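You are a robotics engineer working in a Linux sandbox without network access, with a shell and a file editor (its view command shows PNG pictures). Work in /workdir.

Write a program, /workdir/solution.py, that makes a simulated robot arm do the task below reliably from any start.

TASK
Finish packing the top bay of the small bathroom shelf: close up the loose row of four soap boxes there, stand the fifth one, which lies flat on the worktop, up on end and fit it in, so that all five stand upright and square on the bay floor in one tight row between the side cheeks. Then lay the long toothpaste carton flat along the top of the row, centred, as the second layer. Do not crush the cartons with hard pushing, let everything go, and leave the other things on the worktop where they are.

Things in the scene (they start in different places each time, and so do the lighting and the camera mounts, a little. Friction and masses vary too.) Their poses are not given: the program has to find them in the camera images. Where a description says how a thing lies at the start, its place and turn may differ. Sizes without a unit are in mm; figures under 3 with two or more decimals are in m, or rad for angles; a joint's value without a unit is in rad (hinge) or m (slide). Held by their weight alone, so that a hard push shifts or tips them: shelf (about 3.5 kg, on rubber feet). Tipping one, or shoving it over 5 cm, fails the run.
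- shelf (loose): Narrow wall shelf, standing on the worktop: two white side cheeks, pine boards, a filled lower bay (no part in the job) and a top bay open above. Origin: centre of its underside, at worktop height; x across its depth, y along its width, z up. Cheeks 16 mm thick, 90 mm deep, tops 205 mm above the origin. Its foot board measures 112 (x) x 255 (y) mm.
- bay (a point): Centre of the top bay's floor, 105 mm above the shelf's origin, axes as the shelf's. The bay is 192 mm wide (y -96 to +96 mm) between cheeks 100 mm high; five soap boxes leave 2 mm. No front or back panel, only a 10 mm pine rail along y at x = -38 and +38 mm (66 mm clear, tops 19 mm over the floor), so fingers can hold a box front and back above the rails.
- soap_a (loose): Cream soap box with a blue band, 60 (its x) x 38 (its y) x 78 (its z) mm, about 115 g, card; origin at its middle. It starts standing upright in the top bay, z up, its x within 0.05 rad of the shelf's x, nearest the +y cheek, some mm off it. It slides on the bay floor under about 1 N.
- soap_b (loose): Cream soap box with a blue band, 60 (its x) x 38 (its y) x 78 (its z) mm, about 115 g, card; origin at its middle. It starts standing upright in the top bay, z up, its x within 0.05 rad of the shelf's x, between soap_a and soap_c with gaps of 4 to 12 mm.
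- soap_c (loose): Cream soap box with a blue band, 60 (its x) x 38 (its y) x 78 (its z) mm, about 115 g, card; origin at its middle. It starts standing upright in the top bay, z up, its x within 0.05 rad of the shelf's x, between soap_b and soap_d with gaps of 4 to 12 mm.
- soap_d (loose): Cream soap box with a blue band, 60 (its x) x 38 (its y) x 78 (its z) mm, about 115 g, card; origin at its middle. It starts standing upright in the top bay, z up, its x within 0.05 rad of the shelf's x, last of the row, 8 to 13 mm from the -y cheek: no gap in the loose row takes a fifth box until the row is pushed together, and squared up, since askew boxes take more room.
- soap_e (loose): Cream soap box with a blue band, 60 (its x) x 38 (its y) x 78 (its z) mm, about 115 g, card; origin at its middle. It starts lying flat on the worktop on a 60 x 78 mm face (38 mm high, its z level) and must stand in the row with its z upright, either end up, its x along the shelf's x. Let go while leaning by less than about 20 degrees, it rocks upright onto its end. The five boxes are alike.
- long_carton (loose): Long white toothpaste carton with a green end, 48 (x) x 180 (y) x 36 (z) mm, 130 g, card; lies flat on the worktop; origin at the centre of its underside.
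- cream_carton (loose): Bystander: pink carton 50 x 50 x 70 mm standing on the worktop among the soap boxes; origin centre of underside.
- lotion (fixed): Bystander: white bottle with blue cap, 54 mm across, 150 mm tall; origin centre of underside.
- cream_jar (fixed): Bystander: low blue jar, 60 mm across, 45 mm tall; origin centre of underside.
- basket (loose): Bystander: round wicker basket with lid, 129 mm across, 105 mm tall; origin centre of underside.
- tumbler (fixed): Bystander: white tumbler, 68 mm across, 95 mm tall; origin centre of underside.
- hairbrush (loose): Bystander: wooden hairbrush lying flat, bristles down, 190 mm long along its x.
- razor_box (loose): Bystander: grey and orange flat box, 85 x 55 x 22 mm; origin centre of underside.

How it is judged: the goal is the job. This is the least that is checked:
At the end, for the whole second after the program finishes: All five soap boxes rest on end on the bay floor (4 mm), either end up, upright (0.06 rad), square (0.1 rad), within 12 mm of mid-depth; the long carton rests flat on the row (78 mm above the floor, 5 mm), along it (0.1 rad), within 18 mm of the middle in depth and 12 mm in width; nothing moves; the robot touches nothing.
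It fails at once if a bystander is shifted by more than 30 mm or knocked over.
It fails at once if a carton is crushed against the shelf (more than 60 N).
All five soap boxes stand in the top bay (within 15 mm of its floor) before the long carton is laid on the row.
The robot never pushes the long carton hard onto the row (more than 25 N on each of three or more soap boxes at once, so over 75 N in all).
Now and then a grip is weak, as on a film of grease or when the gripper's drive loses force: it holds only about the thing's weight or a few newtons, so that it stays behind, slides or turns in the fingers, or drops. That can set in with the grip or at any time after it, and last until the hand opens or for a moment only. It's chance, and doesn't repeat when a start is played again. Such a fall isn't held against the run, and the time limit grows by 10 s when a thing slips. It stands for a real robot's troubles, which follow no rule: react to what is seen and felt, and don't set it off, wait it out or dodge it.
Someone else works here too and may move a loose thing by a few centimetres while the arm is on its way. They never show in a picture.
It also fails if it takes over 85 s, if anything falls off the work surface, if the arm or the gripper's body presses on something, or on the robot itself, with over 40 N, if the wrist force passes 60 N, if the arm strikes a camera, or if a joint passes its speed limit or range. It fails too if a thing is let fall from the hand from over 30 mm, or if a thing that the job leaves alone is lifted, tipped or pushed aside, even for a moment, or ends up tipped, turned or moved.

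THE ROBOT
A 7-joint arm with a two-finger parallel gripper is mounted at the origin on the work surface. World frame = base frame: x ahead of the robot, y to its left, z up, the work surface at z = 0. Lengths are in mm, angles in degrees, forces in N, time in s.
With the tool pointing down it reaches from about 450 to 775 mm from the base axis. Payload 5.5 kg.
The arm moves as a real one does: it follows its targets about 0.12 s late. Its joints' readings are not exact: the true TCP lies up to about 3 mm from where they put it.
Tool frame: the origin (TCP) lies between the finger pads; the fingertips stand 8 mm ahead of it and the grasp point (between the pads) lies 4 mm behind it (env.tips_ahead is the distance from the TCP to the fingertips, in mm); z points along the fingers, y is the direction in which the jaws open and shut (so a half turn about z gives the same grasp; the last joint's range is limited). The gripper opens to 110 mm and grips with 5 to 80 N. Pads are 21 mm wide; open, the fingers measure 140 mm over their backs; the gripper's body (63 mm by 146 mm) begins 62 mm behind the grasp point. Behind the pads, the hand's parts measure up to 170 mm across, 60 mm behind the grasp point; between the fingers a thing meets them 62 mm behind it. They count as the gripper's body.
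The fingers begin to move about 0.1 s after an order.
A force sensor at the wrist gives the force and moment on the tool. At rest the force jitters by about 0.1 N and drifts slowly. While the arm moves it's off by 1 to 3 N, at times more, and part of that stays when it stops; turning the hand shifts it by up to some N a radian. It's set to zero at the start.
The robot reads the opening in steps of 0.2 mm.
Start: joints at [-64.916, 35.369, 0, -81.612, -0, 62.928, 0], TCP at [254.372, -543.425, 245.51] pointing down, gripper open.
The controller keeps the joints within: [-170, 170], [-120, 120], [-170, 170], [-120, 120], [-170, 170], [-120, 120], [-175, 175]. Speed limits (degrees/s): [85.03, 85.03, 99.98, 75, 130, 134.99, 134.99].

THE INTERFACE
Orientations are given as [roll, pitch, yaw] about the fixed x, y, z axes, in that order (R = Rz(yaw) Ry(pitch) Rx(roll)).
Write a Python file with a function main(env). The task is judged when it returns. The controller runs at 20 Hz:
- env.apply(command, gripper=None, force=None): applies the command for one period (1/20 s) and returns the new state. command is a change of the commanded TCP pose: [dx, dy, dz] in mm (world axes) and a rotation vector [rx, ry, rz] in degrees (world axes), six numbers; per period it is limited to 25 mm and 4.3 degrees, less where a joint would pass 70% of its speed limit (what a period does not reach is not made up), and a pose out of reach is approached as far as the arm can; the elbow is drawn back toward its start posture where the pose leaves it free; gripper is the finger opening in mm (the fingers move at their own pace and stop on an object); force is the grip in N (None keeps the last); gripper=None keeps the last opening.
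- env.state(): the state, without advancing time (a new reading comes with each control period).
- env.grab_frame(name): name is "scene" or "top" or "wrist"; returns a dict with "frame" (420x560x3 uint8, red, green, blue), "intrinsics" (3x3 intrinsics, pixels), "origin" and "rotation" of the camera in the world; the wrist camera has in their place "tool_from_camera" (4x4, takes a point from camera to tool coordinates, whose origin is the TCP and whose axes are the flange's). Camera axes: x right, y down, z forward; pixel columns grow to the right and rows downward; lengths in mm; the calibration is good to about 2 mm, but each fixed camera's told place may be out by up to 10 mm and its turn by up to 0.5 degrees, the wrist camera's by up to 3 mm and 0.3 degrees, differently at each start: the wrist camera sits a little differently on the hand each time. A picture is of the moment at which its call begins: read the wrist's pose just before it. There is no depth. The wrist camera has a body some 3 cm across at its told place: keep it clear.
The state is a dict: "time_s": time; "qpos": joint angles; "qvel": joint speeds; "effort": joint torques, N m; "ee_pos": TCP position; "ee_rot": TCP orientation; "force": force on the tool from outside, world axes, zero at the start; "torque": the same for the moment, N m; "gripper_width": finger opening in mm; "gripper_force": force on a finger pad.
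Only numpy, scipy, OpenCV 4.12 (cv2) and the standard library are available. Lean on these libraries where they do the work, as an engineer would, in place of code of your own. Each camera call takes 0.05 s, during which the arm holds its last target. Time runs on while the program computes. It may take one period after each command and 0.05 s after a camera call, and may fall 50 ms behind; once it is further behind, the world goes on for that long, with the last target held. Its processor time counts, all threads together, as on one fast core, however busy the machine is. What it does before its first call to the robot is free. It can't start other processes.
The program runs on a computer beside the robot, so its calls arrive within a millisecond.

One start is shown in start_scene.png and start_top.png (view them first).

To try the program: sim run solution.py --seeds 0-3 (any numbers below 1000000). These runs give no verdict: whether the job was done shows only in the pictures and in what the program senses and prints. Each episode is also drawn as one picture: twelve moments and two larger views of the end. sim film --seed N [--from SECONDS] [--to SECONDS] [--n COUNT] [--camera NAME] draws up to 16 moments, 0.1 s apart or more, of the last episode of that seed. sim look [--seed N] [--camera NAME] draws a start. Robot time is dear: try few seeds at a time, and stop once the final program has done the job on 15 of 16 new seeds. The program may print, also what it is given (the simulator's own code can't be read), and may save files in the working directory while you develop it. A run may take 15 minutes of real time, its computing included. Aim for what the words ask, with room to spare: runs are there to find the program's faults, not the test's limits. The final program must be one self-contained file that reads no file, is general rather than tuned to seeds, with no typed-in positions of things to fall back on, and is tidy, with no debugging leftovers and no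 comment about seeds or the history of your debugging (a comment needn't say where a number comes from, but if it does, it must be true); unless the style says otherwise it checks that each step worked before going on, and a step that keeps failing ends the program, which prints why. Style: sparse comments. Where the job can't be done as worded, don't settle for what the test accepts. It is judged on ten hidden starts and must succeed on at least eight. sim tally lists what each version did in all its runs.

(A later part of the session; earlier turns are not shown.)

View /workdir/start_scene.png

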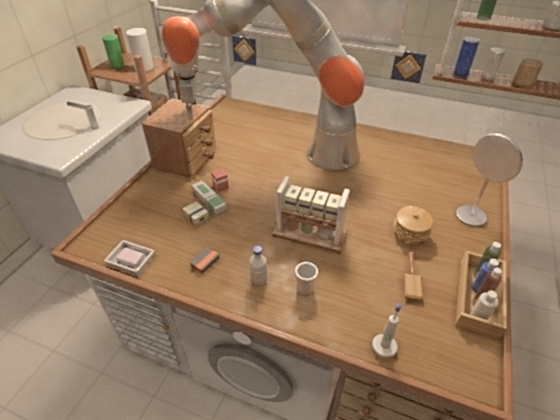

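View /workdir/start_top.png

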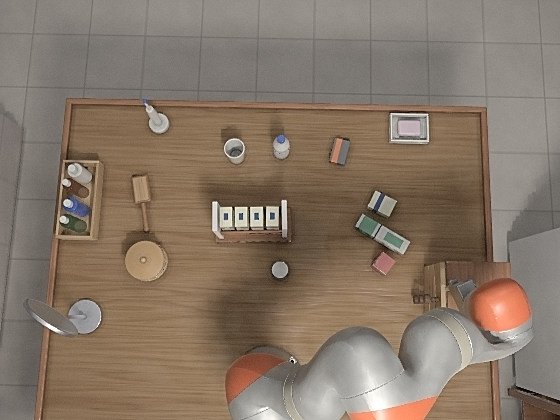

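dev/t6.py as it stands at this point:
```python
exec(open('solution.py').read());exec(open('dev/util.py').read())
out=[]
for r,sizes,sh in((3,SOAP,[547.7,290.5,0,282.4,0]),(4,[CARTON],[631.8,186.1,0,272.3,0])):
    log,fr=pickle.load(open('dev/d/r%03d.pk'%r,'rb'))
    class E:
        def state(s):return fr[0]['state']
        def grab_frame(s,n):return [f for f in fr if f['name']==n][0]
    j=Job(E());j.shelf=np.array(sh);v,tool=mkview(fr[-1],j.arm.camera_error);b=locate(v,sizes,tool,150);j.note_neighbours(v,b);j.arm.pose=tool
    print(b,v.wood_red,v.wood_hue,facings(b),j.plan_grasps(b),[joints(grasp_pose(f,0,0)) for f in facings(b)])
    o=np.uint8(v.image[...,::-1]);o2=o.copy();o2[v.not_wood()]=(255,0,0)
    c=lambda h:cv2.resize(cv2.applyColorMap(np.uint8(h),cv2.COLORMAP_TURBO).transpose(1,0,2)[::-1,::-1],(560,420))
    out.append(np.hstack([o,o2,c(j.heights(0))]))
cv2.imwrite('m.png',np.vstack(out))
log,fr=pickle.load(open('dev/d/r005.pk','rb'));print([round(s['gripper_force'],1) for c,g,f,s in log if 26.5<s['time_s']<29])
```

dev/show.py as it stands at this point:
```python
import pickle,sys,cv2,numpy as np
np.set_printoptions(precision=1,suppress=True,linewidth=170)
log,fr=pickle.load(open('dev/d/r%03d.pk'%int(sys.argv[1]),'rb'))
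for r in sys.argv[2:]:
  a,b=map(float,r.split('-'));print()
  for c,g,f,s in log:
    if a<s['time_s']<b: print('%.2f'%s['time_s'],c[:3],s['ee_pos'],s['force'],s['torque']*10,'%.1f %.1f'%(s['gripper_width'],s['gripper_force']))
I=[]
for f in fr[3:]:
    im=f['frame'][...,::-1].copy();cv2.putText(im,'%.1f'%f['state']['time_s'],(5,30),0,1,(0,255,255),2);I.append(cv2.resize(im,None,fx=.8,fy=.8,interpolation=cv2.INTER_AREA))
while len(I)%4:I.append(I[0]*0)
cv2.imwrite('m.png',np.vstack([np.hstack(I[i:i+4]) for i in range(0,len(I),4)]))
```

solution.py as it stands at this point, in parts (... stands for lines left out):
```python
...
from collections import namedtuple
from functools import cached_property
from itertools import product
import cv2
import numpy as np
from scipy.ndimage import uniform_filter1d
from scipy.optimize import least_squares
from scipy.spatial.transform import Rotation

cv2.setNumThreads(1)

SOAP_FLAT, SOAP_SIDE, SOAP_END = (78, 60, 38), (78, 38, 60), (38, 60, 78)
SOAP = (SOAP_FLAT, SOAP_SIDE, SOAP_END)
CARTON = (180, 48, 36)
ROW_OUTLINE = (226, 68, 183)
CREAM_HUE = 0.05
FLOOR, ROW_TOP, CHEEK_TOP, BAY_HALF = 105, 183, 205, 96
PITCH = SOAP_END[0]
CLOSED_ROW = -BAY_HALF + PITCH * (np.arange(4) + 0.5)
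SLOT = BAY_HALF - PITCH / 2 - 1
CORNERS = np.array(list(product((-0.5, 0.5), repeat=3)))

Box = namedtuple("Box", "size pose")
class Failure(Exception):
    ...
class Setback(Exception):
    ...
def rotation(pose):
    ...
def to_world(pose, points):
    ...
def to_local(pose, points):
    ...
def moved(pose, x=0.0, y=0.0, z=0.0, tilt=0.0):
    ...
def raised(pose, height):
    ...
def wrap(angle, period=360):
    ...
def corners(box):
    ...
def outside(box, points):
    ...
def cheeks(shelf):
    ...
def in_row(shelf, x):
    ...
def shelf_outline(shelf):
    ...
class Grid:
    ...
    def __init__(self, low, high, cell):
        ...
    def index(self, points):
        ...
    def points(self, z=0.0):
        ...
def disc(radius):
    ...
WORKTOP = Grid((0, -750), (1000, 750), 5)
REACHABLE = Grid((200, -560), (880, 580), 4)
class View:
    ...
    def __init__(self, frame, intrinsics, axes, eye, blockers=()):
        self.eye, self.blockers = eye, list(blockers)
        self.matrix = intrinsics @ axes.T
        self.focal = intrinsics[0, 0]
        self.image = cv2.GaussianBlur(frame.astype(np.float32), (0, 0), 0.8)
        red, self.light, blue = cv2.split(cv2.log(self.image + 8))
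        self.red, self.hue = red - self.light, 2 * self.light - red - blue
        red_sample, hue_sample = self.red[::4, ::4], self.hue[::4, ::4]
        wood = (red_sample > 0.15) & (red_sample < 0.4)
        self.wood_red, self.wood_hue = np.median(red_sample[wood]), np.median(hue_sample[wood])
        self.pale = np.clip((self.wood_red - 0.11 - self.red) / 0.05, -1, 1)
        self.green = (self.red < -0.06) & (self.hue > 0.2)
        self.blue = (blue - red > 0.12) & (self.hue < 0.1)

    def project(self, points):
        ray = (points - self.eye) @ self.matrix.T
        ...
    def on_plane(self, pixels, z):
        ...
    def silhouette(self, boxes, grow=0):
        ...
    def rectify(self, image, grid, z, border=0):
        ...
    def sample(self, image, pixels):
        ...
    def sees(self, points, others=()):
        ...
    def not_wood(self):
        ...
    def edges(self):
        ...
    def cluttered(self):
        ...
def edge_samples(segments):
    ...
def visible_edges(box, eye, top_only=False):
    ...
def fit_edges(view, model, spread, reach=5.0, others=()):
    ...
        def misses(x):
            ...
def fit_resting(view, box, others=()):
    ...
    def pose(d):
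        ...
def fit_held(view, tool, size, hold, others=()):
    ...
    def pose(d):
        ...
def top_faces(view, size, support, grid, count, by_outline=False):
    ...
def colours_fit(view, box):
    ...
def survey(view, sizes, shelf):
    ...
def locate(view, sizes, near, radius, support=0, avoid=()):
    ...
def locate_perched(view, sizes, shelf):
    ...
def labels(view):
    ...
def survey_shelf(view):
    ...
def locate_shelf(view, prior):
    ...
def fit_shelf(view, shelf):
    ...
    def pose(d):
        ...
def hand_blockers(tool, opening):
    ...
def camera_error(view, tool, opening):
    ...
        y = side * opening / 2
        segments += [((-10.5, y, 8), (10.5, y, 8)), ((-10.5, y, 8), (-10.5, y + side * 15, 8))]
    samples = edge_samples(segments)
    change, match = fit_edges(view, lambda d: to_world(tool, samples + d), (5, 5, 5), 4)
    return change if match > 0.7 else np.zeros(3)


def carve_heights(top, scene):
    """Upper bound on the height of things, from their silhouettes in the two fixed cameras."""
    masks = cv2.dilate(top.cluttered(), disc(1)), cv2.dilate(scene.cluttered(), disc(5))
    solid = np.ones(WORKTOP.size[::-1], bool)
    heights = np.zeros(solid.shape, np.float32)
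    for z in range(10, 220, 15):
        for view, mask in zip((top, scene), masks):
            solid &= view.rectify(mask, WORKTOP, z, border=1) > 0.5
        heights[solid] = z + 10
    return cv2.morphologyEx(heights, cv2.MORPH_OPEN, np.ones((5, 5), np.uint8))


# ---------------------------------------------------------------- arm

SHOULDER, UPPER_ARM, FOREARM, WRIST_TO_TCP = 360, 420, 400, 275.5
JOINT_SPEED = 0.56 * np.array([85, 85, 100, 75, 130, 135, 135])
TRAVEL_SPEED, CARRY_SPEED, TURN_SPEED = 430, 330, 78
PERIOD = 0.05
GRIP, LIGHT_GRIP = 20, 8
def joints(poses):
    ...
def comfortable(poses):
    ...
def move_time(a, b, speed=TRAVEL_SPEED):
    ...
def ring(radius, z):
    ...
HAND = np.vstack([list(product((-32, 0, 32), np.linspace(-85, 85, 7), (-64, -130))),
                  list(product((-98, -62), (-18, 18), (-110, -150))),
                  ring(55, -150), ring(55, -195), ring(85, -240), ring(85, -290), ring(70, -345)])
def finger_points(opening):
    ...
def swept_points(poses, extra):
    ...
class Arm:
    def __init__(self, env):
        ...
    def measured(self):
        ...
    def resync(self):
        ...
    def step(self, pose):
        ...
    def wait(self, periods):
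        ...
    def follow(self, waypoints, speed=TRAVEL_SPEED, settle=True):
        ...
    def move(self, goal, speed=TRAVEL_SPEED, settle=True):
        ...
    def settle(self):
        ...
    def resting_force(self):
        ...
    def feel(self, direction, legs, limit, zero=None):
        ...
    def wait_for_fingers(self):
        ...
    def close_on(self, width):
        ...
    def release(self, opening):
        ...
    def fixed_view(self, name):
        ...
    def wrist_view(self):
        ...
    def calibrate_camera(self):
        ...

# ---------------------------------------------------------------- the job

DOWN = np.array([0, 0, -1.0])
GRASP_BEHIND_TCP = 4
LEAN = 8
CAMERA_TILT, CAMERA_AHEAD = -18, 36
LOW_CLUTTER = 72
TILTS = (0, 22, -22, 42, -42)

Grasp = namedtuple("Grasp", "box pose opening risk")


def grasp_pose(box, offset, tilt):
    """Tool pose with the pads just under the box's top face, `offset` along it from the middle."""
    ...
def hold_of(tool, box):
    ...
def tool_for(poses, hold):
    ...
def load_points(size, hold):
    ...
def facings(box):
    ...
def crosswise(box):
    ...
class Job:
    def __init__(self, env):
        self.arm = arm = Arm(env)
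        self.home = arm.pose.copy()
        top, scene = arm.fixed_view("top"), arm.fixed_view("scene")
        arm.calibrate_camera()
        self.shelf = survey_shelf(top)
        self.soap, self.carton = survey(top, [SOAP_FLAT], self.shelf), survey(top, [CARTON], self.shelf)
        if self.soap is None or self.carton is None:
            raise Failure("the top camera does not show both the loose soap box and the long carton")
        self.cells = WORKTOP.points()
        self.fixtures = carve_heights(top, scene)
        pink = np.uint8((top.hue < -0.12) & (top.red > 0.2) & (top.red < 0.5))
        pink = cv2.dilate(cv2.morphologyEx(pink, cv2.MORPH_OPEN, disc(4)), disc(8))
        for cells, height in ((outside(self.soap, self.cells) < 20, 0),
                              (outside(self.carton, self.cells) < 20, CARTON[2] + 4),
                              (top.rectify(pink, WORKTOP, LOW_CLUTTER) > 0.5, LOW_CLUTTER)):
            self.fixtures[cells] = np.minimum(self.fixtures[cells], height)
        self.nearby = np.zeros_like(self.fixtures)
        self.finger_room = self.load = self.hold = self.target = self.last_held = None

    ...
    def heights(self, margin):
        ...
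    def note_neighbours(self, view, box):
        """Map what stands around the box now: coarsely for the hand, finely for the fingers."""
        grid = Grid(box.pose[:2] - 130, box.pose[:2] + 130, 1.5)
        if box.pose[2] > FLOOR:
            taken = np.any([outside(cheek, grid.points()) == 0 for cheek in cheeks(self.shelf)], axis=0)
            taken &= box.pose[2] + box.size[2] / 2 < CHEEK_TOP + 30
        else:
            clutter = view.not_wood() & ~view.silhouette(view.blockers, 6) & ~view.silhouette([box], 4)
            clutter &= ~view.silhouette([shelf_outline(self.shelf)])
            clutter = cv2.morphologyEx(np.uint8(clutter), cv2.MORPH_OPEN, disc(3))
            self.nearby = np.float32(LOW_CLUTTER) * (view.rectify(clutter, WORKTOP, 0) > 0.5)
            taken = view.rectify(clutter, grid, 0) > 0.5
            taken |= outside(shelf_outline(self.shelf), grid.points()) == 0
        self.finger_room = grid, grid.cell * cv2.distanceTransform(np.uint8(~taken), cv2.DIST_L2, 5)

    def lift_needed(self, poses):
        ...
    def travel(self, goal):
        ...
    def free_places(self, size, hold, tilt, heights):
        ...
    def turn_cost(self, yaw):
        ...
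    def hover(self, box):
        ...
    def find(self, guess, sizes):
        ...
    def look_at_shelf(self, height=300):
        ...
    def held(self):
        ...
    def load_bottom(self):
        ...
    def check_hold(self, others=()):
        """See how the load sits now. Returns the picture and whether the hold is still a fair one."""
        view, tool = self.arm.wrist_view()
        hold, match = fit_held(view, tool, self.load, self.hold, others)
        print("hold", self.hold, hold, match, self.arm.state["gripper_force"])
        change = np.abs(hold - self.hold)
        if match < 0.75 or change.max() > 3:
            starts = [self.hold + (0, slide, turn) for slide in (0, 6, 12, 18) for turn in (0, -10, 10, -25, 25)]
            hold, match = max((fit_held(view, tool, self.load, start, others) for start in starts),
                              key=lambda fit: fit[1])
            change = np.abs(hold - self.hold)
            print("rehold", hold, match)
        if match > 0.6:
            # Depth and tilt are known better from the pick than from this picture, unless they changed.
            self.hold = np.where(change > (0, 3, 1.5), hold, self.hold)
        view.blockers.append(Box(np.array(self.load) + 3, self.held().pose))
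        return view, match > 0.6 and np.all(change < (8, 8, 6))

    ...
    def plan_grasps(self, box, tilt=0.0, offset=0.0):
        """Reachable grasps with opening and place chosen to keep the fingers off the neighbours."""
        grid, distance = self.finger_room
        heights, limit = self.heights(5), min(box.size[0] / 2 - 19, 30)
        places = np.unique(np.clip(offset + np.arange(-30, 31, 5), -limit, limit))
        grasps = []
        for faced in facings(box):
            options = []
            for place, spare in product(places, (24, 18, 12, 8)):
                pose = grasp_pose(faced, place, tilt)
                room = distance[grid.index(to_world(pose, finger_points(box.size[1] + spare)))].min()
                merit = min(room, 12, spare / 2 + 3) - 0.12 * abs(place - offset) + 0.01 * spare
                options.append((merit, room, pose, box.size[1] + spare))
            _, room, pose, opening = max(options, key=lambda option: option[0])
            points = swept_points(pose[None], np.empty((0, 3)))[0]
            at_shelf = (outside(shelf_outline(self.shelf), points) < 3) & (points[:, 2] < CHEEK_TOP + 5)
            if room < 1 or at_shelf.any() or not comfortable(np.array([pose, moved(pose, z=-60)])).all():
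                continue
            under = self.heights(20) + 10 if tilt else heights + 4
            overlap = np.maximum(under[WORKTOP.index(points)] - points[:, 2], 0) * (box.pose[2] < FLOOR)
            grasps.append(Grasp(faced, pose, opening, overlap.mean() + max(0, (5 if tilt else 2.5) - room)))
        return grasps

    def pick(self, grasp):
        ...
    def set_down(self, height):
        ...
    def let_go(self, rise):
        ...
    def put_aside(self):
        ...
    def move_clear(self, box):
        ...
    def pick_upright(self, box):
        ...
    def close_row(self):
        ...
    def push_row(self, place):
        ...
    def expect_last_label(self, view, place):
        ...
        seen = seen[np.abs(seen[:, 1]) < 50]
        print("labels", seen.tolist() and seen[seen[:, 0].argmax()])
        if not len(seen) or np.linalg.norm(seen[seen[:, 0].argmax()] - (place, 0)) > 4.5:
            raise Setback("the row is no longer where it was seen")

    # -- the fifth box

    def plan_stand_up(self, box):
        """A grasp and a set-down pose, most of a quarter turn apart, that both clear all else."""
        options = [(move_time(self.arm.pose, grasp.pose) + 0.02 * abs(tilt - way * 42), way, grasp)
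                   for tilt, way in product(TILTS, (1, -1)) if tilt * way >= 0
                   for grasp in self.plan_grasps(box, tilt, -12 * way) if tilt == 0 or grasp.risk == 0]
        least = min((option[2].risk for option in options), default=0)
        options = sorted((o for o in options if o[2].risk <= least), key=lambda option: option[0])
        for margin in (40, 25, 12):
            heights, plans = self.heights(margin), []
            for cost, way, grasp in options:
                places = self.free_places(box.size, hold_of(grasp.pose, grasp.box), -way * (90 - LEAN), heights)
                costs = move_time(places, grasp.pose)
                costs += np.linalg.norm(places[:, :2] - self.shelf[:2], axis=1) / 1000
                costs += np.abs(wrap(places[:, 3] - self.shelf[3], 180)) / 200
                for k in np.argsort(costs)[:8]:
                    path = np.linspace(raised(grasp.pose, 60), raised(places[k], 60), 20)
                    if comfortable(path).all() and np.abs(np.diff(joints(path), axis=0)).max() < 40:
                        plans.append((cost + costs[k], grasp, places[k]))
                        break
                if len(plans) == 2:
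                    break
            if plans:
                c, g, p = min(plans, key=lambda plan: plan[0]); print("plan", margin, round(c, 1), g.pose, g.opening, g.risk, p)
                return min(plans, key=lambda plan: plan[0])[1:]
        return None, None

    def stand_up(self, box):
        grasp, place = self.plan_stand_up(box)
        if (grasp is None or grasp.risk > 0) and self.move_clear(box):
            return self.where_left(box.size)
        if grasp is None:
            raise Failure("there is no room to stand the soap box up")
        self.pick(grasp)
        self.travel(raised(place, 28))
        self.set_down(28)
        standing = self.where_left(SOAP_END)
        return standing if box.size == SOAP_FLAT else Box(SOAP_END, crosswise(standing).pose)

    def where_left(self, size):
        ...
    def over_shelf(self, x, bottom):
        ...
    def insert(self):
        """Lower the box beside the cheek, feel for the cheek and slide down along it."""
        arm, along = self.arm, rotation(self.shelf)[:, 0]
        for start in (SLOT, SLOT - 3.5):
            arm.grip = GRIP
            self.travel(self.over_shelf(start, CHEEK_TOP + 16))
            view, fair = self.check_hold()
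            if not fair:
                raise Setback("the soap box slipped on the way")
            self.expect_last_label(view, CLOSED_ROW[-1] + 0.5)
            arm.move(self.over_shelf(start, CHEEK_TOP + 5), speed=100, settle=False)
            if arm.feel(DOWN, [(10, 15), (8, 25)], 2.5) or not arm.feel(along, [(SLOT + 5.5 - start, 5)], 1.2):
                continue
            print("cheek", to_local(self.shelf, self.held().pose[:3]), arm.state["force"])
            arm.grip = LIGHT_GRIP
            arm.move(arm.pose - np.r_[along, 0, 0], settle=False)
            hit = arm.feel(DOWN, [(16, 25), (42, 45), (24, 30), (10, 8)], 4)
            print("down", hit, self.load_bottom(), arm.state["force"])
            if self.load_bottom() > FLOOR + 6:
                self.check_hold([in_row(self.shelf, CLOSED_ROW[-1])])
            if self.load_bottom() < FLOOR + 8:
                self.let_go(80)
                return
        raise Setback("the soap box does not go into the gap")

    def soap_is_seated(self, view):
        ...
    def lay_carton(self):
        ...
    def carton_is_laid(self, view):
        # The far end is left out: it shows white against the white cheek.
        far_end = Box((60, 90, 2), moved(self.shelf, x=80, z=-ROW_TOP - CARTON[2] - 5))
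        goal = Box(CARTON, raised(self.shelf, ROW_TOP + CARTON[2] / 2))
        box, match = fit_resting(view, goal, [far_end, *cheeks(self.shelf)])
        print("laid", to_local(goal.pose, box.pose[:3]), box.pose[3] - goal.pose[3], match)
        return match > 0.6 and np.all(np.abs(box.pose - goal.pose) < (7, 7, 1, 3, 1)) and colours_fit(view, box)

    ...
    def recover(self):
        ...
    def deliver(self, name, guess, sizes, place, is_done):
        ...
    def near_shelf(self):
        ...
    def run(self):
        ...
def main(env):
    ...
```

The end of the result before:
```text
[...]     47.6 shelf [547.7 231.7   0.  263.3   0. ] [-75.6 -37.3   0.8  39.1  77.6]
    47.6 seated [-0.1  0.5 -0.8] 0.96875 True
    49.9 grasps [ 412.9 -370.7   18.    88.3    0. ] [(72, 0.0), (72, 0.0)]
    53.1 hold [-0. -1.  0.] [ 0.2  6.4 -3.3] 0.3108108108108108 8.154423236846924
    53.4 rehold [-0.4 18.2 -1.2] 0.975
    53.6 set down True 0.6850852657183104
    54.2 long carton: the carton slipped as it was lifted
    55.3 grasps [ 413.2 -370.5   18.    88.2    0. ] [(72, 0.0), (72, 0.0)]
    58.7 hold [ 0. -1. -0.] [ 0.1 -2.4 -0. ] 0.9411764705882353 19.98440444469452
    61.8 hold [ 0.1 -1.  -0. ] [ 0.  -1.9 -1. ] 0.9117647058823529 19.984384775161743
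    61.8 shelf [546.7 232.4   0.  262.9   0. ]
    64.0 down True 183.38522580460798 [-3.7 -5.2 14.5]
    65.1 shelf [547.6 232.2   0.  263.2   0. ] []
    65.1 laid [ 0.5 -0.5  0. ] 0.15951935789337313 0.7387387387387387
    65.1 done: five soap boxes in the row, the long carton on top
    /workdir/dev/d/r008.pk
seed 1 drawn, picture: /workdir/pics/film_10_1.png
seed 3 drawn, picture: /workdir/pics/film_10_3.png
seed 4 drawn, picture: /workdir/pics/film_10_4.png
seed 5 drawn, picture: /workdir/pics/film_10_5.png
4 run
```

```bash
cd /workdir; cat > dev/t6.py <<'E'
exec(open('solution.py').read());exec(open('dev/util.py').read())
out=[]
for r in map(int,sys.argv[1:]):
    log,fr=pickle.load(open('dev/d/r%03d.pk'%r,'rb'))
    class E:
        def state(s):return fr[0]['state']
        def grab_frame(s,n):return [f for f in fr if f['name']==n][0]
    j=Job(E());j.shelf=locate_shelf(mkview(fr[5],j.arm.camera_error)[0],j.shelf)[0];v,tool=mkview(fr[6],j.arm.camera_error);b=locate(v,SOAP,tool,150);j.note_neighbours(v,b);j.arm.pose=tool
    print(r,b,tool)
    for t in TILTS: print('  ',t,[(g.pose[3].round(),g.opening,round(float(g.risk),2)) for g in j.plan_grasps(b,t,-12*np.sign(t+.1))])
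    t=time.time();j.plan_stand_up(b);print(time.time()-t)
    o=np.uint8(v.image[...,::-1]);top=fr[0]['frame'][...,::-1]
    c=lambda h:cv2.resize(cv2.applyColorMap(np.uint8(h),cv2.COLORMAP_TURBO).transpose(1,0,2)[::-1,::-1],(630,420))
    out.append(np.hstack([o,top,c(j.heights(0))]))
cv2.imwrite('m2.png',np.vstack(out))
E
python3 dev/t6.py 9 7 8; python3 dev/show.py 8 37.5-38.9 52.3-53.3
```

View /workdir/m2.png

```text
9 Box(size=(78, 60, 38), pose=array([ 401.19, -204.4 ,   19.  ,   80.03,    0.  ])) [ 386.04 -223.25  189.09  260.    -17.98]
   0 [(np.float64(80.0), 84, 0.0), (np.float64(260.0), 84, 0.0)]
   22 [(np.float64(80.0), 84, 0.25), (np.float64(260.0), 84, 1.22)]
   -22 [(np.float64(80.0), 84, 0.78), (np.float64(260.0), 84, 0.25)]
   42 [(np.float64(80.0), 84, 0.77), (np.float64(260.0), 84, 5.42)]
   -42 []
0.1402125358581543
7 Box(size=(78, 60, 38), pose=array([ 610.34, -282.9 ,   19.  ,   37.29,    0.  ])) [ 568.51 -298.96  189.08  220.02  -17.97]
   0 [(np.float64(37.0), 84, 0.0), (np.float64(217.0), 84, 0.0)]
   22 [(np.float64(37.0), 84, 1.7), (np.float64(217.0), 84, 0.6)]
   -22 [(np.float64(37.0), 84, 0.0), (np.float64(217.0), 84, 1.7)]
   42 [(np.float64(37.0), 84, 5.85)]
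   -42 [(np.float64(217.0), 84, 3.87)]
plan 40 5.3 [ 618.69 -276.54   19.29   37.29  -22.  ] 84 0.0 [449.98 271.17  51.7   90.96  60.  ]
0.10111427307128906
8 Box(size=(78, 60, 38), pose=array([ 605.95, -206.41,   19.  ,   46.14,    0.  ])) [ 576.89 -231.3   189.06  230.01  -17.97]
   0 [(np.float64(46.0), 84, 0.34), (np.float64(226.0), 84, 1.6)]
   22 [(np.float64(46.0), 84, 0.18), (np.float64(226.0), 84, 7.15)]
   -22 [(np.float64(46.0), 84, 7.15), (np.float64(226.0), 84, 0.18)]
   42 [(np.float64(46.0), 84, 0.87), (np.float64(226.0), 84, 11.9)]
   -42 [(np.float64(46.0), 84, 10.17), (np.float64(226.0), 84, 0.87)]
0.12772130966186523

37.54 [-0.  -0.2  0. ] [538.4 155.1 246. ] [ 0.2 -3.5 -0.8] [-2.  -0.1 -1.2] 59.8 20.0
37.59 [-0.  -0.2  0. ] [538.4 154.8 246. ] [-0.1 -3.3 -1.1] [-2.1 -0.1 -1.2] 59.8 20.0
37.64 [-0.  -0.2  0. ] [538.3 154.6 246. ] [ 0.2 -3.5 -0.9] [-2.  -0.1 -1.3] 59.8 20.0
37.69 [-0.  -0.2  0. ] [538.3 154.3 246. ] [ 0.  -3.6 -0.8] [-1.9 -0.2 -1.3] 59.8 20.0
37.74 [-0.  -0.2  0. ] [538.3 154.1 246. ] [ 0.3 -3.5 -0.9] [-2.  -0.1 -1.2] 59.8 20.0
37.79 [-0.  -0.2  0. ] [538.3 153.8 246. ] [ 0.2 -2.8 -1.1] [-0.5 -0.3 -1.4] 59.8 20.0
37.84 [-0.  -0.2  0. ] [538.2 153.7 246. ] [ 0.3 -1.  -0.5] [ 3.9 -0.2 -1.5] 59.8 20.0
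37.89 [0.1 0.6 0. ] [538.2 153.6 246. ] [ 0.3  0.2 -0.5] [ 6.7 -0.3 -1.5] 59.8 20.0
37.94 [0.  0.3 0. ] [538.2 153.6 246. ] [ 0.1 -1.8 -1. ] [ 2.  -0.3 -0.9] 60.0 8.0
37.99 [0.  0.3 0. ] [538.2 153.7 246. ] [ 0.2 -2.8 -1. ] [-1.2  0.1 -1.1] 60.0 8.0
38.04 [0.  0.3 0. ] [538.3 154.  246. ] [ 0.1 -3.2 -0.9] [-1.9 -0.1 -1.3] 60.0 8.0
38.09 [0. 0. 0.] [538.3 154.3 246. ] [ 0.2 -3.  -1.1] [-1.8 -0.1 -1.3] 60.0 8.0
38.14 [0. 0. 0.] [538.3 154.5 246. ] [ 0.2 -3.1 -1.1] [-1.8 -0.3 -1.2] 60.0 8.0
38.19 [0. 0. 0.] [538.3 154.6 246. ] [ 0.2 -3.3 -0.9] [-1.9 -0.1 -1.1] 60.0 8.0
38.24 [ 0.   0.  -1.2] [538.4 154.6 245.9] [-0.  -3.3 -0.3] [-1.8 -0.2 -1. ] 60.0 8.0
38.29 [ 0.   0.  -1.2] [538.4 154.6 245.5] [ 0.4 -3.4 -0.7] [-2.  -0.1 -1.2] 60.0 8.0
38.34 [ 0.   0.  -1.2] [538.4 154.6 244.7] [ 0.8 -3.5 -0.9] [-1.9 -0.1 -1.2] 60.0 8.0
38.39 [ 0.   0.  -1.2] [538.4 154.6 243.6] [ 0.3 -3.5 -1.3] [-2.1 -0.2 -1.3] 60.0 8.0
38.44 [ 0.   0.  -1.2] [538.4 154.6 242.4] [ 0.2 -3.3 -0.9] [-2.1 -0.3 -1.3] 60.0 8.0
38.49 [ 0.   0.  -1.2] [538.4 154.6 241.2] [ 0.5 -3.7 -1. ] [-2.  -0.2 -1. ] 60.0 8.0
38.54 [ 0.   0.  -1.2] [538.4 154.6 240. ] [-0.2 -3.7 -1.2] [-1.9 -0.1 -1.2] 60.0 8.0
38.59 [ 0.   0.  -1.2] [538.4 154.6 238.7] [ 0.4 -3.7 -0.8] [-2.1 -0.  -1.3] 60.0 8.0
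38.64 [ 0.   0.  -1.2] [538.4 154.6 237.5] [ 0.4 -3.6 -0.9] [-2.1 -0.1 -1.2] 60.0 8.0
38.69 [ 0.   0.  -1.2] [538.4 154.6 236.3] [-0.7 -5.   7. ] [-4.9 -0.2 -1.4] 60.0 8.0
38.74 [0.  0.  2.7] [538.4 154.6 235.2] [ 0.1 -4.8 -2.3] [-5.6 -0.2 -1.6] 60.0 8.0
38.84 [0.  0.  3.3] [538.3 154.5 235.8] [-0.  -4.7 -2.6] [-5.   0.1 -1.7] 59.8 20.0
38.89 [0.  0.  6.6] [538.2 154.5 237.3] [ 0.  -3.9 -3.7] [-2.5 -0.  -1.2] 59.8 20.0

52.31 [0. 0. 0.] [ 413.  -369.9   17. ] [-0.  -3.3  0.2] [-2. -0. -1.] 53.2 0.0
52.36 [0. 0. 0.] [ 413.1 -369.9   17. ] [ 0.1 -3.3  0.1] [-2.  -0.  -1.2] 51.1 0.0
52.41 [0. 0. 0.] [ 413.1 -369.9   17. ] [-0.1 -3.2  0.1] [-2.1 -0.1 -1.1] 49.1 0.0
52.46 [0. 0. 0.] [ 413.1 -369.9   17. ] [-0.4 -3.1  0.4] [-1.9 -0.2 -1. ] 47.9 20.0
52.51 [0. 0. 0.] [ 413.  -369.9   17. ] [-0.  -3.3  0.5] [-1.8  0.  -1.1] 47.9 20.0
52.56 [0. 0. 0.] [ 413.  -369.9   17. ] [-0.2 -3.5  0.6] [-1.7 -0.  -1. ] 47.9 20.0
52.61 [0. 0. 0.] [ 413.  -369.9   17. ] [ 0.8 -3.5  0.3] [-2.  -1.6 -1. ] 47.9 20.0
52.66 [0.  0.  2.5] [ 413.  -369.9   17.1] [ 0.3 -3.3 -1.5] [-2.  -0.8 -1. ] 47.9 9.1
52.71 [0. 0. 5.] [ 413.  -369.8   18. ] [ 0.5 -3.3 -3.2] [-2.1 -0.6 -1.1] 47.9 8.3
52.76 [0.  0.  6.7] [ 412.9 -369.8   20.6] [-0.4 -3.2 -3.2] [-2.2 -0.7 -1.2] 47.9 8.2
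52.81 [0.  0.  4.2] [ 412.9 -369.8   25. ] [-0.5 -3.  -1. ] [-2.1  0.3 -1.1] 47.9 8.2
52.86 [0.  0.  1.7] [ 413.  -369.9   29.8] [ 0.2 -3.2  0.4] [-2.   0.2 -1.2] 47.9 8.2
52.91 [0. 0. 0.] [ 413.1 -370.    33.5] [-0.1 -2.8  1.1] [-2.   0.2 -1.1] 47.9 8.2
52.96 [0. 0. 0.] [ 413.2 -370.    35.6] [ 0.  -3.2 -0.2] [-2.   0.3 -1.2] 47.9 8.2
53.01 [0. 0. 0.] [ 413.1 -370.    36.4] [ 0.1 -3.5 -0.6] [-2.2 -0.6 -1.3] 47.9 8.2
53.06 [0. 0. 0.] [ 413.1 -370.    36.8] [ 0.4 -3.6 -1. ] [-2.3 -0.6 -1.1] 47.9 8.2
```

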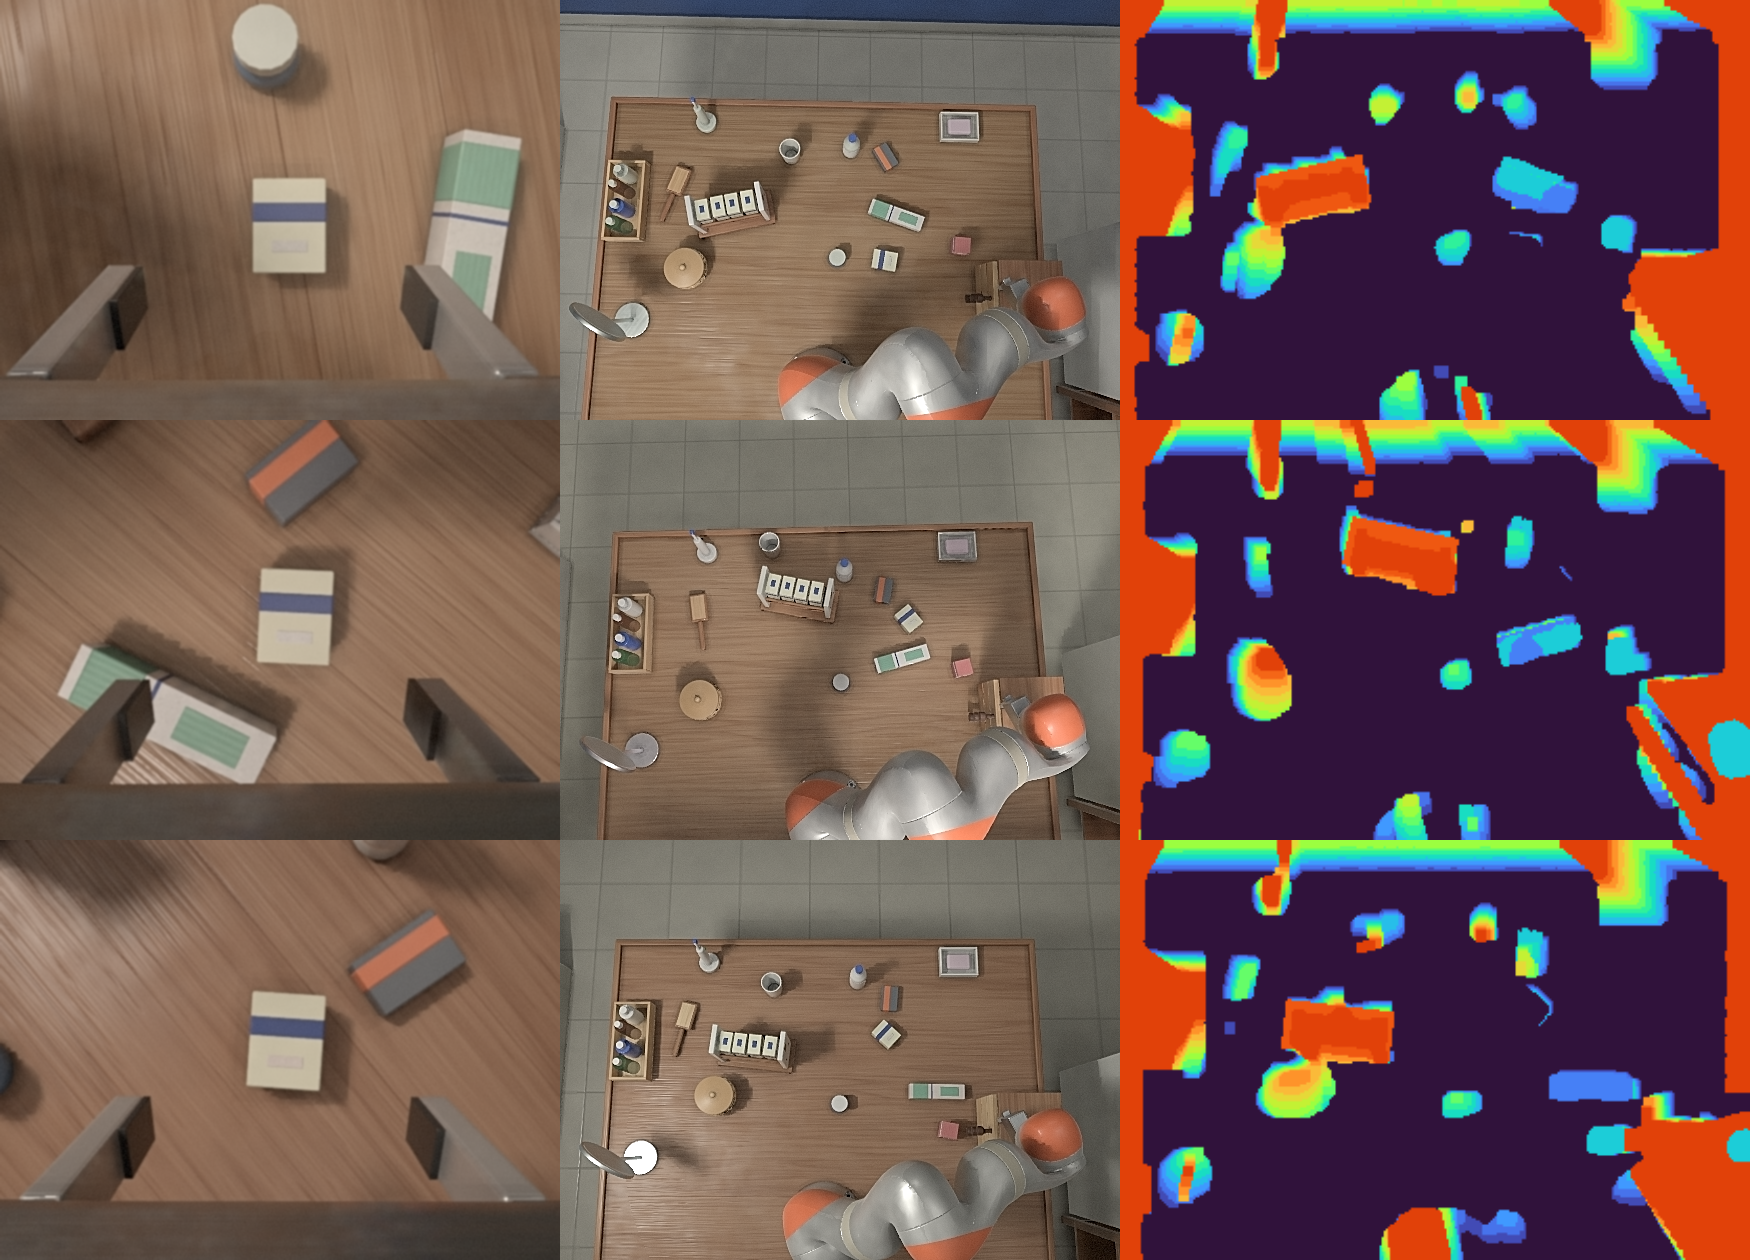

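```bash
cd /workdir; python3 - <<'E'
s=open('solution.py').read()
def rep(a,b):
    global s
    assert s.count(a)>=1,a
    s=s.replace(a,b)
def between(a,b,new):
    global s
    i=s.index(a);j=s.index(b,i);s=s[:i]+new+s[j:]
rep('''        self.blue = (blue - red > 0.12) & (self.hue < 0.1)
''','''        self.blue = (blue - red > 0.12) & (self.hue < 0.1)
        self.pink = (self.hue < self.wood_hue - 0.1) & (self.red > 0.2) & (blue - red > -0.62)
        self.orange = (self.red > self.wood_red + 0.12) & (blue - red < -0.55)
''')
between("def carve_heights","# ---------------------------------------------------------------- arm",'''def carve_heights(top, scene, soap, carton):
    """Upper bound on the height of things, from their silhouettes in the two fixed cameras."""
    def in_both(masks, z):
        return np.all([view.rectify(mask, WORKTOP, z) > 0.5 for view, mask in zip((top, scene), masks)], axis=0)

    clutter = cv2.dilate(top.cluttered(), disc(1)), cv2.dilate(scene.cluttered(), disc(5))
    blue = [cv2.dilate(np.uint8(view.blue), disc(5)) for view in (top, scene)]
    heights, caps = np.zeros((2, *WORKTOP.size[::-1]), np.float32)
    solid = heights == 0
    for z in range(10, 220, 15):
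        solid &= in_both(clutter, z)
        heights[solid] = z + 10
        caps[in_both(blue, z)] = z + 10

    # Two silhouettes overrate a low thing that has a tall one behind it; the known ones are cut to size.
    def footprint(colour, least, reach, z):
        mask = cv2.dilate(cv2.morphologyEx(np.uint8(colour), cv2.MORPH_OPEN, np.ones(least)), disc(reach))
        return top.rectify(mask, WORKTOP, z) > 0.5

    cells = WORKTOP.points()
    limit = np.full_like(heights, 220)
    for region, height in ((outside(soap, cells) < 30, 0),
                           (footprint(top.orange, (3, 3), 16, 22), 30),
                           (outside(carton, cells) < 22, CARTON[2] + 4),
                           (footprint(top.pink, (8, 8), 8, PINK_HEIGHT), PINK_HEIGHT)):
        limit[region & (np.hypot(cells[..., 0], cells[..., 1]) > 380) & (heights > 0)] = height
    heights = cv2.morphologyEx(np.minimum(heights, limit), cv2.MORPH_OPEN, np.ones((4, 4)))
    # The white bottle can vanish in the worktop's glare; its blue cap does not.
    return np.maximum(heights, cv2.dilate(caps * ((caps > 120) & (caps < 200)), disc(3)))


''')
between("        self.fixtures = carve_heights","        self.nearby = np.zeros_like","        self.fixtures = carve_heights(top, scene, self.soap, self.carton)\n")
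rep("LOW_CLUTTER = 72\n","");rep("CREAM_HUE = 0.05\n","PINK_HEIGHT, JAR_HEIGHT = 70, 45\nCREAM_HUE = 0.05\n")
rep('''            self.nearby = np.float32(LOW_CLUTTER) * (view.rectify(clutter, WORKTOP, 0) > 0.5)
''','''            pink = cv2.dilate(cv2.morphologyEx(clutter * view.pink, cv2.MORPH_OPEN, disc(5)), disc(5))
            self.nearby = np.max([np.float32(height) * (view.rectify(mask, WORKTOP, 0) > 0.5)
                                  for mask, height in ((clutter, JAR_HEIGHT), (pink, PINK_HEIGHT))], axis=0)
''')
rep("grid.cell * cv2.distanceTransform(np.uint8(~taken), cv2.DIST_L2, 5)","grid.cell * cv2.distanceTransform(np.uint8(~taken), cv2.DIST_L2, 5).clip(0, 100)")
rep("TILTS = (0, 22, -22, 42, -42)","TILTS = (0, 12, -12, 26, -26, 42, -42)")
rep("LEAN = 8\n","LEAST_LEAN, MOST_TILT = 8, 76\n")
rep("heights, limit = self.heights(5), min(","heights = self.heights(20) + 8 if tilt else self.heights(5) + 4\n        limit = min(")
rep('''            under = self.heights(20) + 10 if tilt else heights + 4
            overlap = np.maximum(under[''','''            overlap = np.maximum(heights[''')
between("    def plan_stand_up","    def stand_up",'''    def plan_stand_up(self, box):
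        """A grasp and a set-down pose, most of a quarter turn apart, that both clear all else."""
        options = [(move_time(self.arm.pose, grasp.pose) + 0.02 * (42 - abs(tilt)),
                    -way * min(90 - LEAST_LEAN, MOST_TILT + abs(tilt)), grasp)
                   for tilt, way in product(TILTS, (1, -1)) if tilt * way >= 0
                   for grasp in self.plan_grasps(box, tilt, -12 * way) if tilt == 0 or grasp.risk == 0]
        least = min((grasp.risk for _, _, grasp in options), default=0)
        options = sorted((option for option in options if option[2].risk <= least), key=lambda option: option[0])
        best_cost, best = np.inf, (None, None)
        for margin, penalty in ((40, 0), (25, 1), (12, 4)):
            heights = self.heights(margin)
            for cost, turn, grasp in options:
                if cost + penalty + 1.5 > best_cost:
                    break
                places = self.free_places(box.size, hold_of(grasp.pose, grasp.box), turn, heights)
                costs = (cost + penalty + move_time(places, grasp.pose)
                         + np.linalg.norm(places[:, :2] - self.shelf[:2], axis=1) / 1000
                         + np.abs(wrap(places[:, 3] - self.shelf[3], 180)) / 200)
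                for k in np.argsort(costs)[:20]:
                    path = np.linspace(raised(grasp.pose, 60), raised(places[k], 60), 20)
                    if costs[k] < best_cost and comfortable(path).all() and np.abs(np.diff(joints(path), axis=0)).max() < 40:
                        best_cost, best = costs[k], (grasp, places[k])
                        print("plan", margin, round(best_cost, 1), grasp.pose, grasp.opening, grasp.risk, places[k])
        return best

''')
rep("arm.pose - np.r_[along, 0, 0]","arm.pose - np.r_[0.5 * along, 0, 0]")
rep("[(16, 25), (42, 45), (24, 30), (10, 8)]","[(16, 25), (42, 45), (22, 30), (12, 9)]")
rep("FLOOR + 8:","FLOOR + 9:")
rep("change > (0, 3, 1.5)","change > (0, 3, 3 if self.load == CARTON else 1.5)")
rep("return match > 0.6 and np.all(np.abs(box.pose - goal.pose)","return match > 0.5 and np.all(np.abs(box.pose - goal.pose)")
open('solution.py','w').write(s)
E
python3 dev/t6.py 9 7 8 6 5
```

View /workdir/m2.png

```text
9 Box(size=(78, 60, 38), pose=array([ 401.19, -204.4 ,   19.  ,   80.03,    0.  ])) [ 386.04 -223.25  189.09  260.    -17.98]
   0 [(np.float64(80.0), 84, 0.0), (np.float64(260.0), 84, 0.0)]
   12 [(np.float64(80.0), 84, 0.0), (np.float64(260.0), 84, 0.0)]
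   -12 [(np.float64(80.0), 84, 0.0), (np.float64(260.0), 84, 0.0)]
   26 [(np.float64(80.0), 84, 0.0), (np.float64(260.0), 84, 0.6)]
   -26 [(np.float64(80.0), 84, 0.0), (np.float64(260.0), 84, 0.0)]
   42 [(np.float64(80.0), 84, 0.62), (np.float64(260.0), 84, 3.4)]
   -42 []
plan 40 3.3 [ 399.42 -214.49   19.4   260.03  -26.  ] 84 0.0 [ 389.61 -300.95   51.47  247.43   56.  ]
0.11294126510620117
7 Box(size=(78, 60, 38), pose=array([ 610.34, -282.9 ,   19.  ,   37.29,    0.  ])) [ 568.51 -298.96  189.08  220.02  -17.97]
   0 [(np.float64(37.0), 84, 0.0), (np.float64(217.0), 84, 0.0)]
   12 [(np.float64(37.0), 84, 0.0), (np.float64(217.0), 84, 0.0)]
   -12 [(np.float64(37.0), 84, 0.0), (np.float64(217.0), 84, 0.0)]
   26 [(np.float64(37.0), 84, 0.4), (np.float64(217.0), 84, 0.0)]
   -26 [(np.float64(37.0), 84, 0.0), (np.float64(217.0), 84, 0.0)]
   42 [(np.float64(37.0), 84, 1.87)]
   -42 [(np.float64(217.0), 84, 0.34)]
plan 40 3.0 [ 602.19 -289.11   19.4   217.29  -26.  ] 84 0.0 [449.98 271.03  51.47  90.96  56.  ]
0.10612058639526367
8 Box(size=(78, 60, 38), pose=array([ 605.95, -206.41,   19.  ,   46.14,    0.  ])) [ 576.89 -231.3   189.06  230.01  -17.97]
   0 [(np.float64(46.0), 84, 0.0), (np.float64(226.0), 84, 0.0)]
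   12 [(np.float64(46.0), 84, 0.0), (np.float64(226.0), 84, 0.0)]
   -12 [(np.float64(46.0), 84, 0.0), (np.float64(226.0), 84, 0.0)]
   26 [(np.float64(46.0), 84, 0.0), (np.float64(226.0), 84, 0.72)]
   -26 [(np.float64(46.0), 84, 0.15), (np.float64(226.0), 84, 0.0)]
   42 [(np.float64(46.0), 84, 0.0), (np.float64(226.0), 84, 3.72)]
   -42 [(np.float64(46.0), 84, 2.66), (np.float64(226.0), 84, 0.0)]
plan 40 2.4 [ 599.49 -213.13   20.03  226.14  -42.  ] 84 0.0 [ 599.88 -120.25   50.64  243.69   40.  ]
0.09486556053161621
6 Box(size=(78, 60, 38), pose=array([ 498.14, -338.02,   19.  ,   34.75,    0.  ])) [ 480.7  -386.8   189.1   220.04  -17.97]
   0 [(np.float64(35.0), 84, 0.0), (np.float64(215.0), 84, 0.0)]
   12 [(np.float64(35.0), 84, 0.1), (np.float64(215.0), 84, 0.0)]
   -12 [(np.float64(35.0), 84, 0.0), (np.float64(215.0), 84, 0.1)]
   26 [(np.float64(35.0), 84, 2.34), (np.float64(215.0), 84, 0.0)]
   -26 [(np.float64(35.0), 84, 0.0), (np.float64(215.0), 84, 1.07)]
   42 [(np.float64(35.0), 84, 8.24), (np.float64(215.0), 84, 0.0)]
   -42 [(np.float64(35.0), 84, 0.0), (np.float64(215.0), 84, 5.24)]
plan 40 2.4 [ 505.8  -332.7    20.03  214.75   42.  ] 84 0.0 [570.03 -59.72  50.64 263.99 -40.  ]
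0.08239030838012695
5 Box(size=(78, 60, 38), pose=array([ 398.28, -147.12,   19.  ,   84.22,    0.  ])) [ 396.19 -183.67  189.12  269.95  -17.96]
   0 [(np.float64(84.0), 84, 0.0), (np.float64(264.0), 84, 0.0)]
   12 [(np.float64(84.0), 84, 0.0)]
   -12 [(np.float64(264.0), 84, 0.0)]
   26 [(np.float64(84.0), 84, 0.0)]
   -26 [(np.float64(264.0), 84, 0.0)]
   42 [(np.float64(84.0), 84, 0.0)]
   -42 []
plan 40 2.6 [ 397.25 -157.31   19.4   264.22  -26.  ] 84 0.0 [ 569.54 -120.91   51.47  243.11   56.  ]
0.08033394813537598
```

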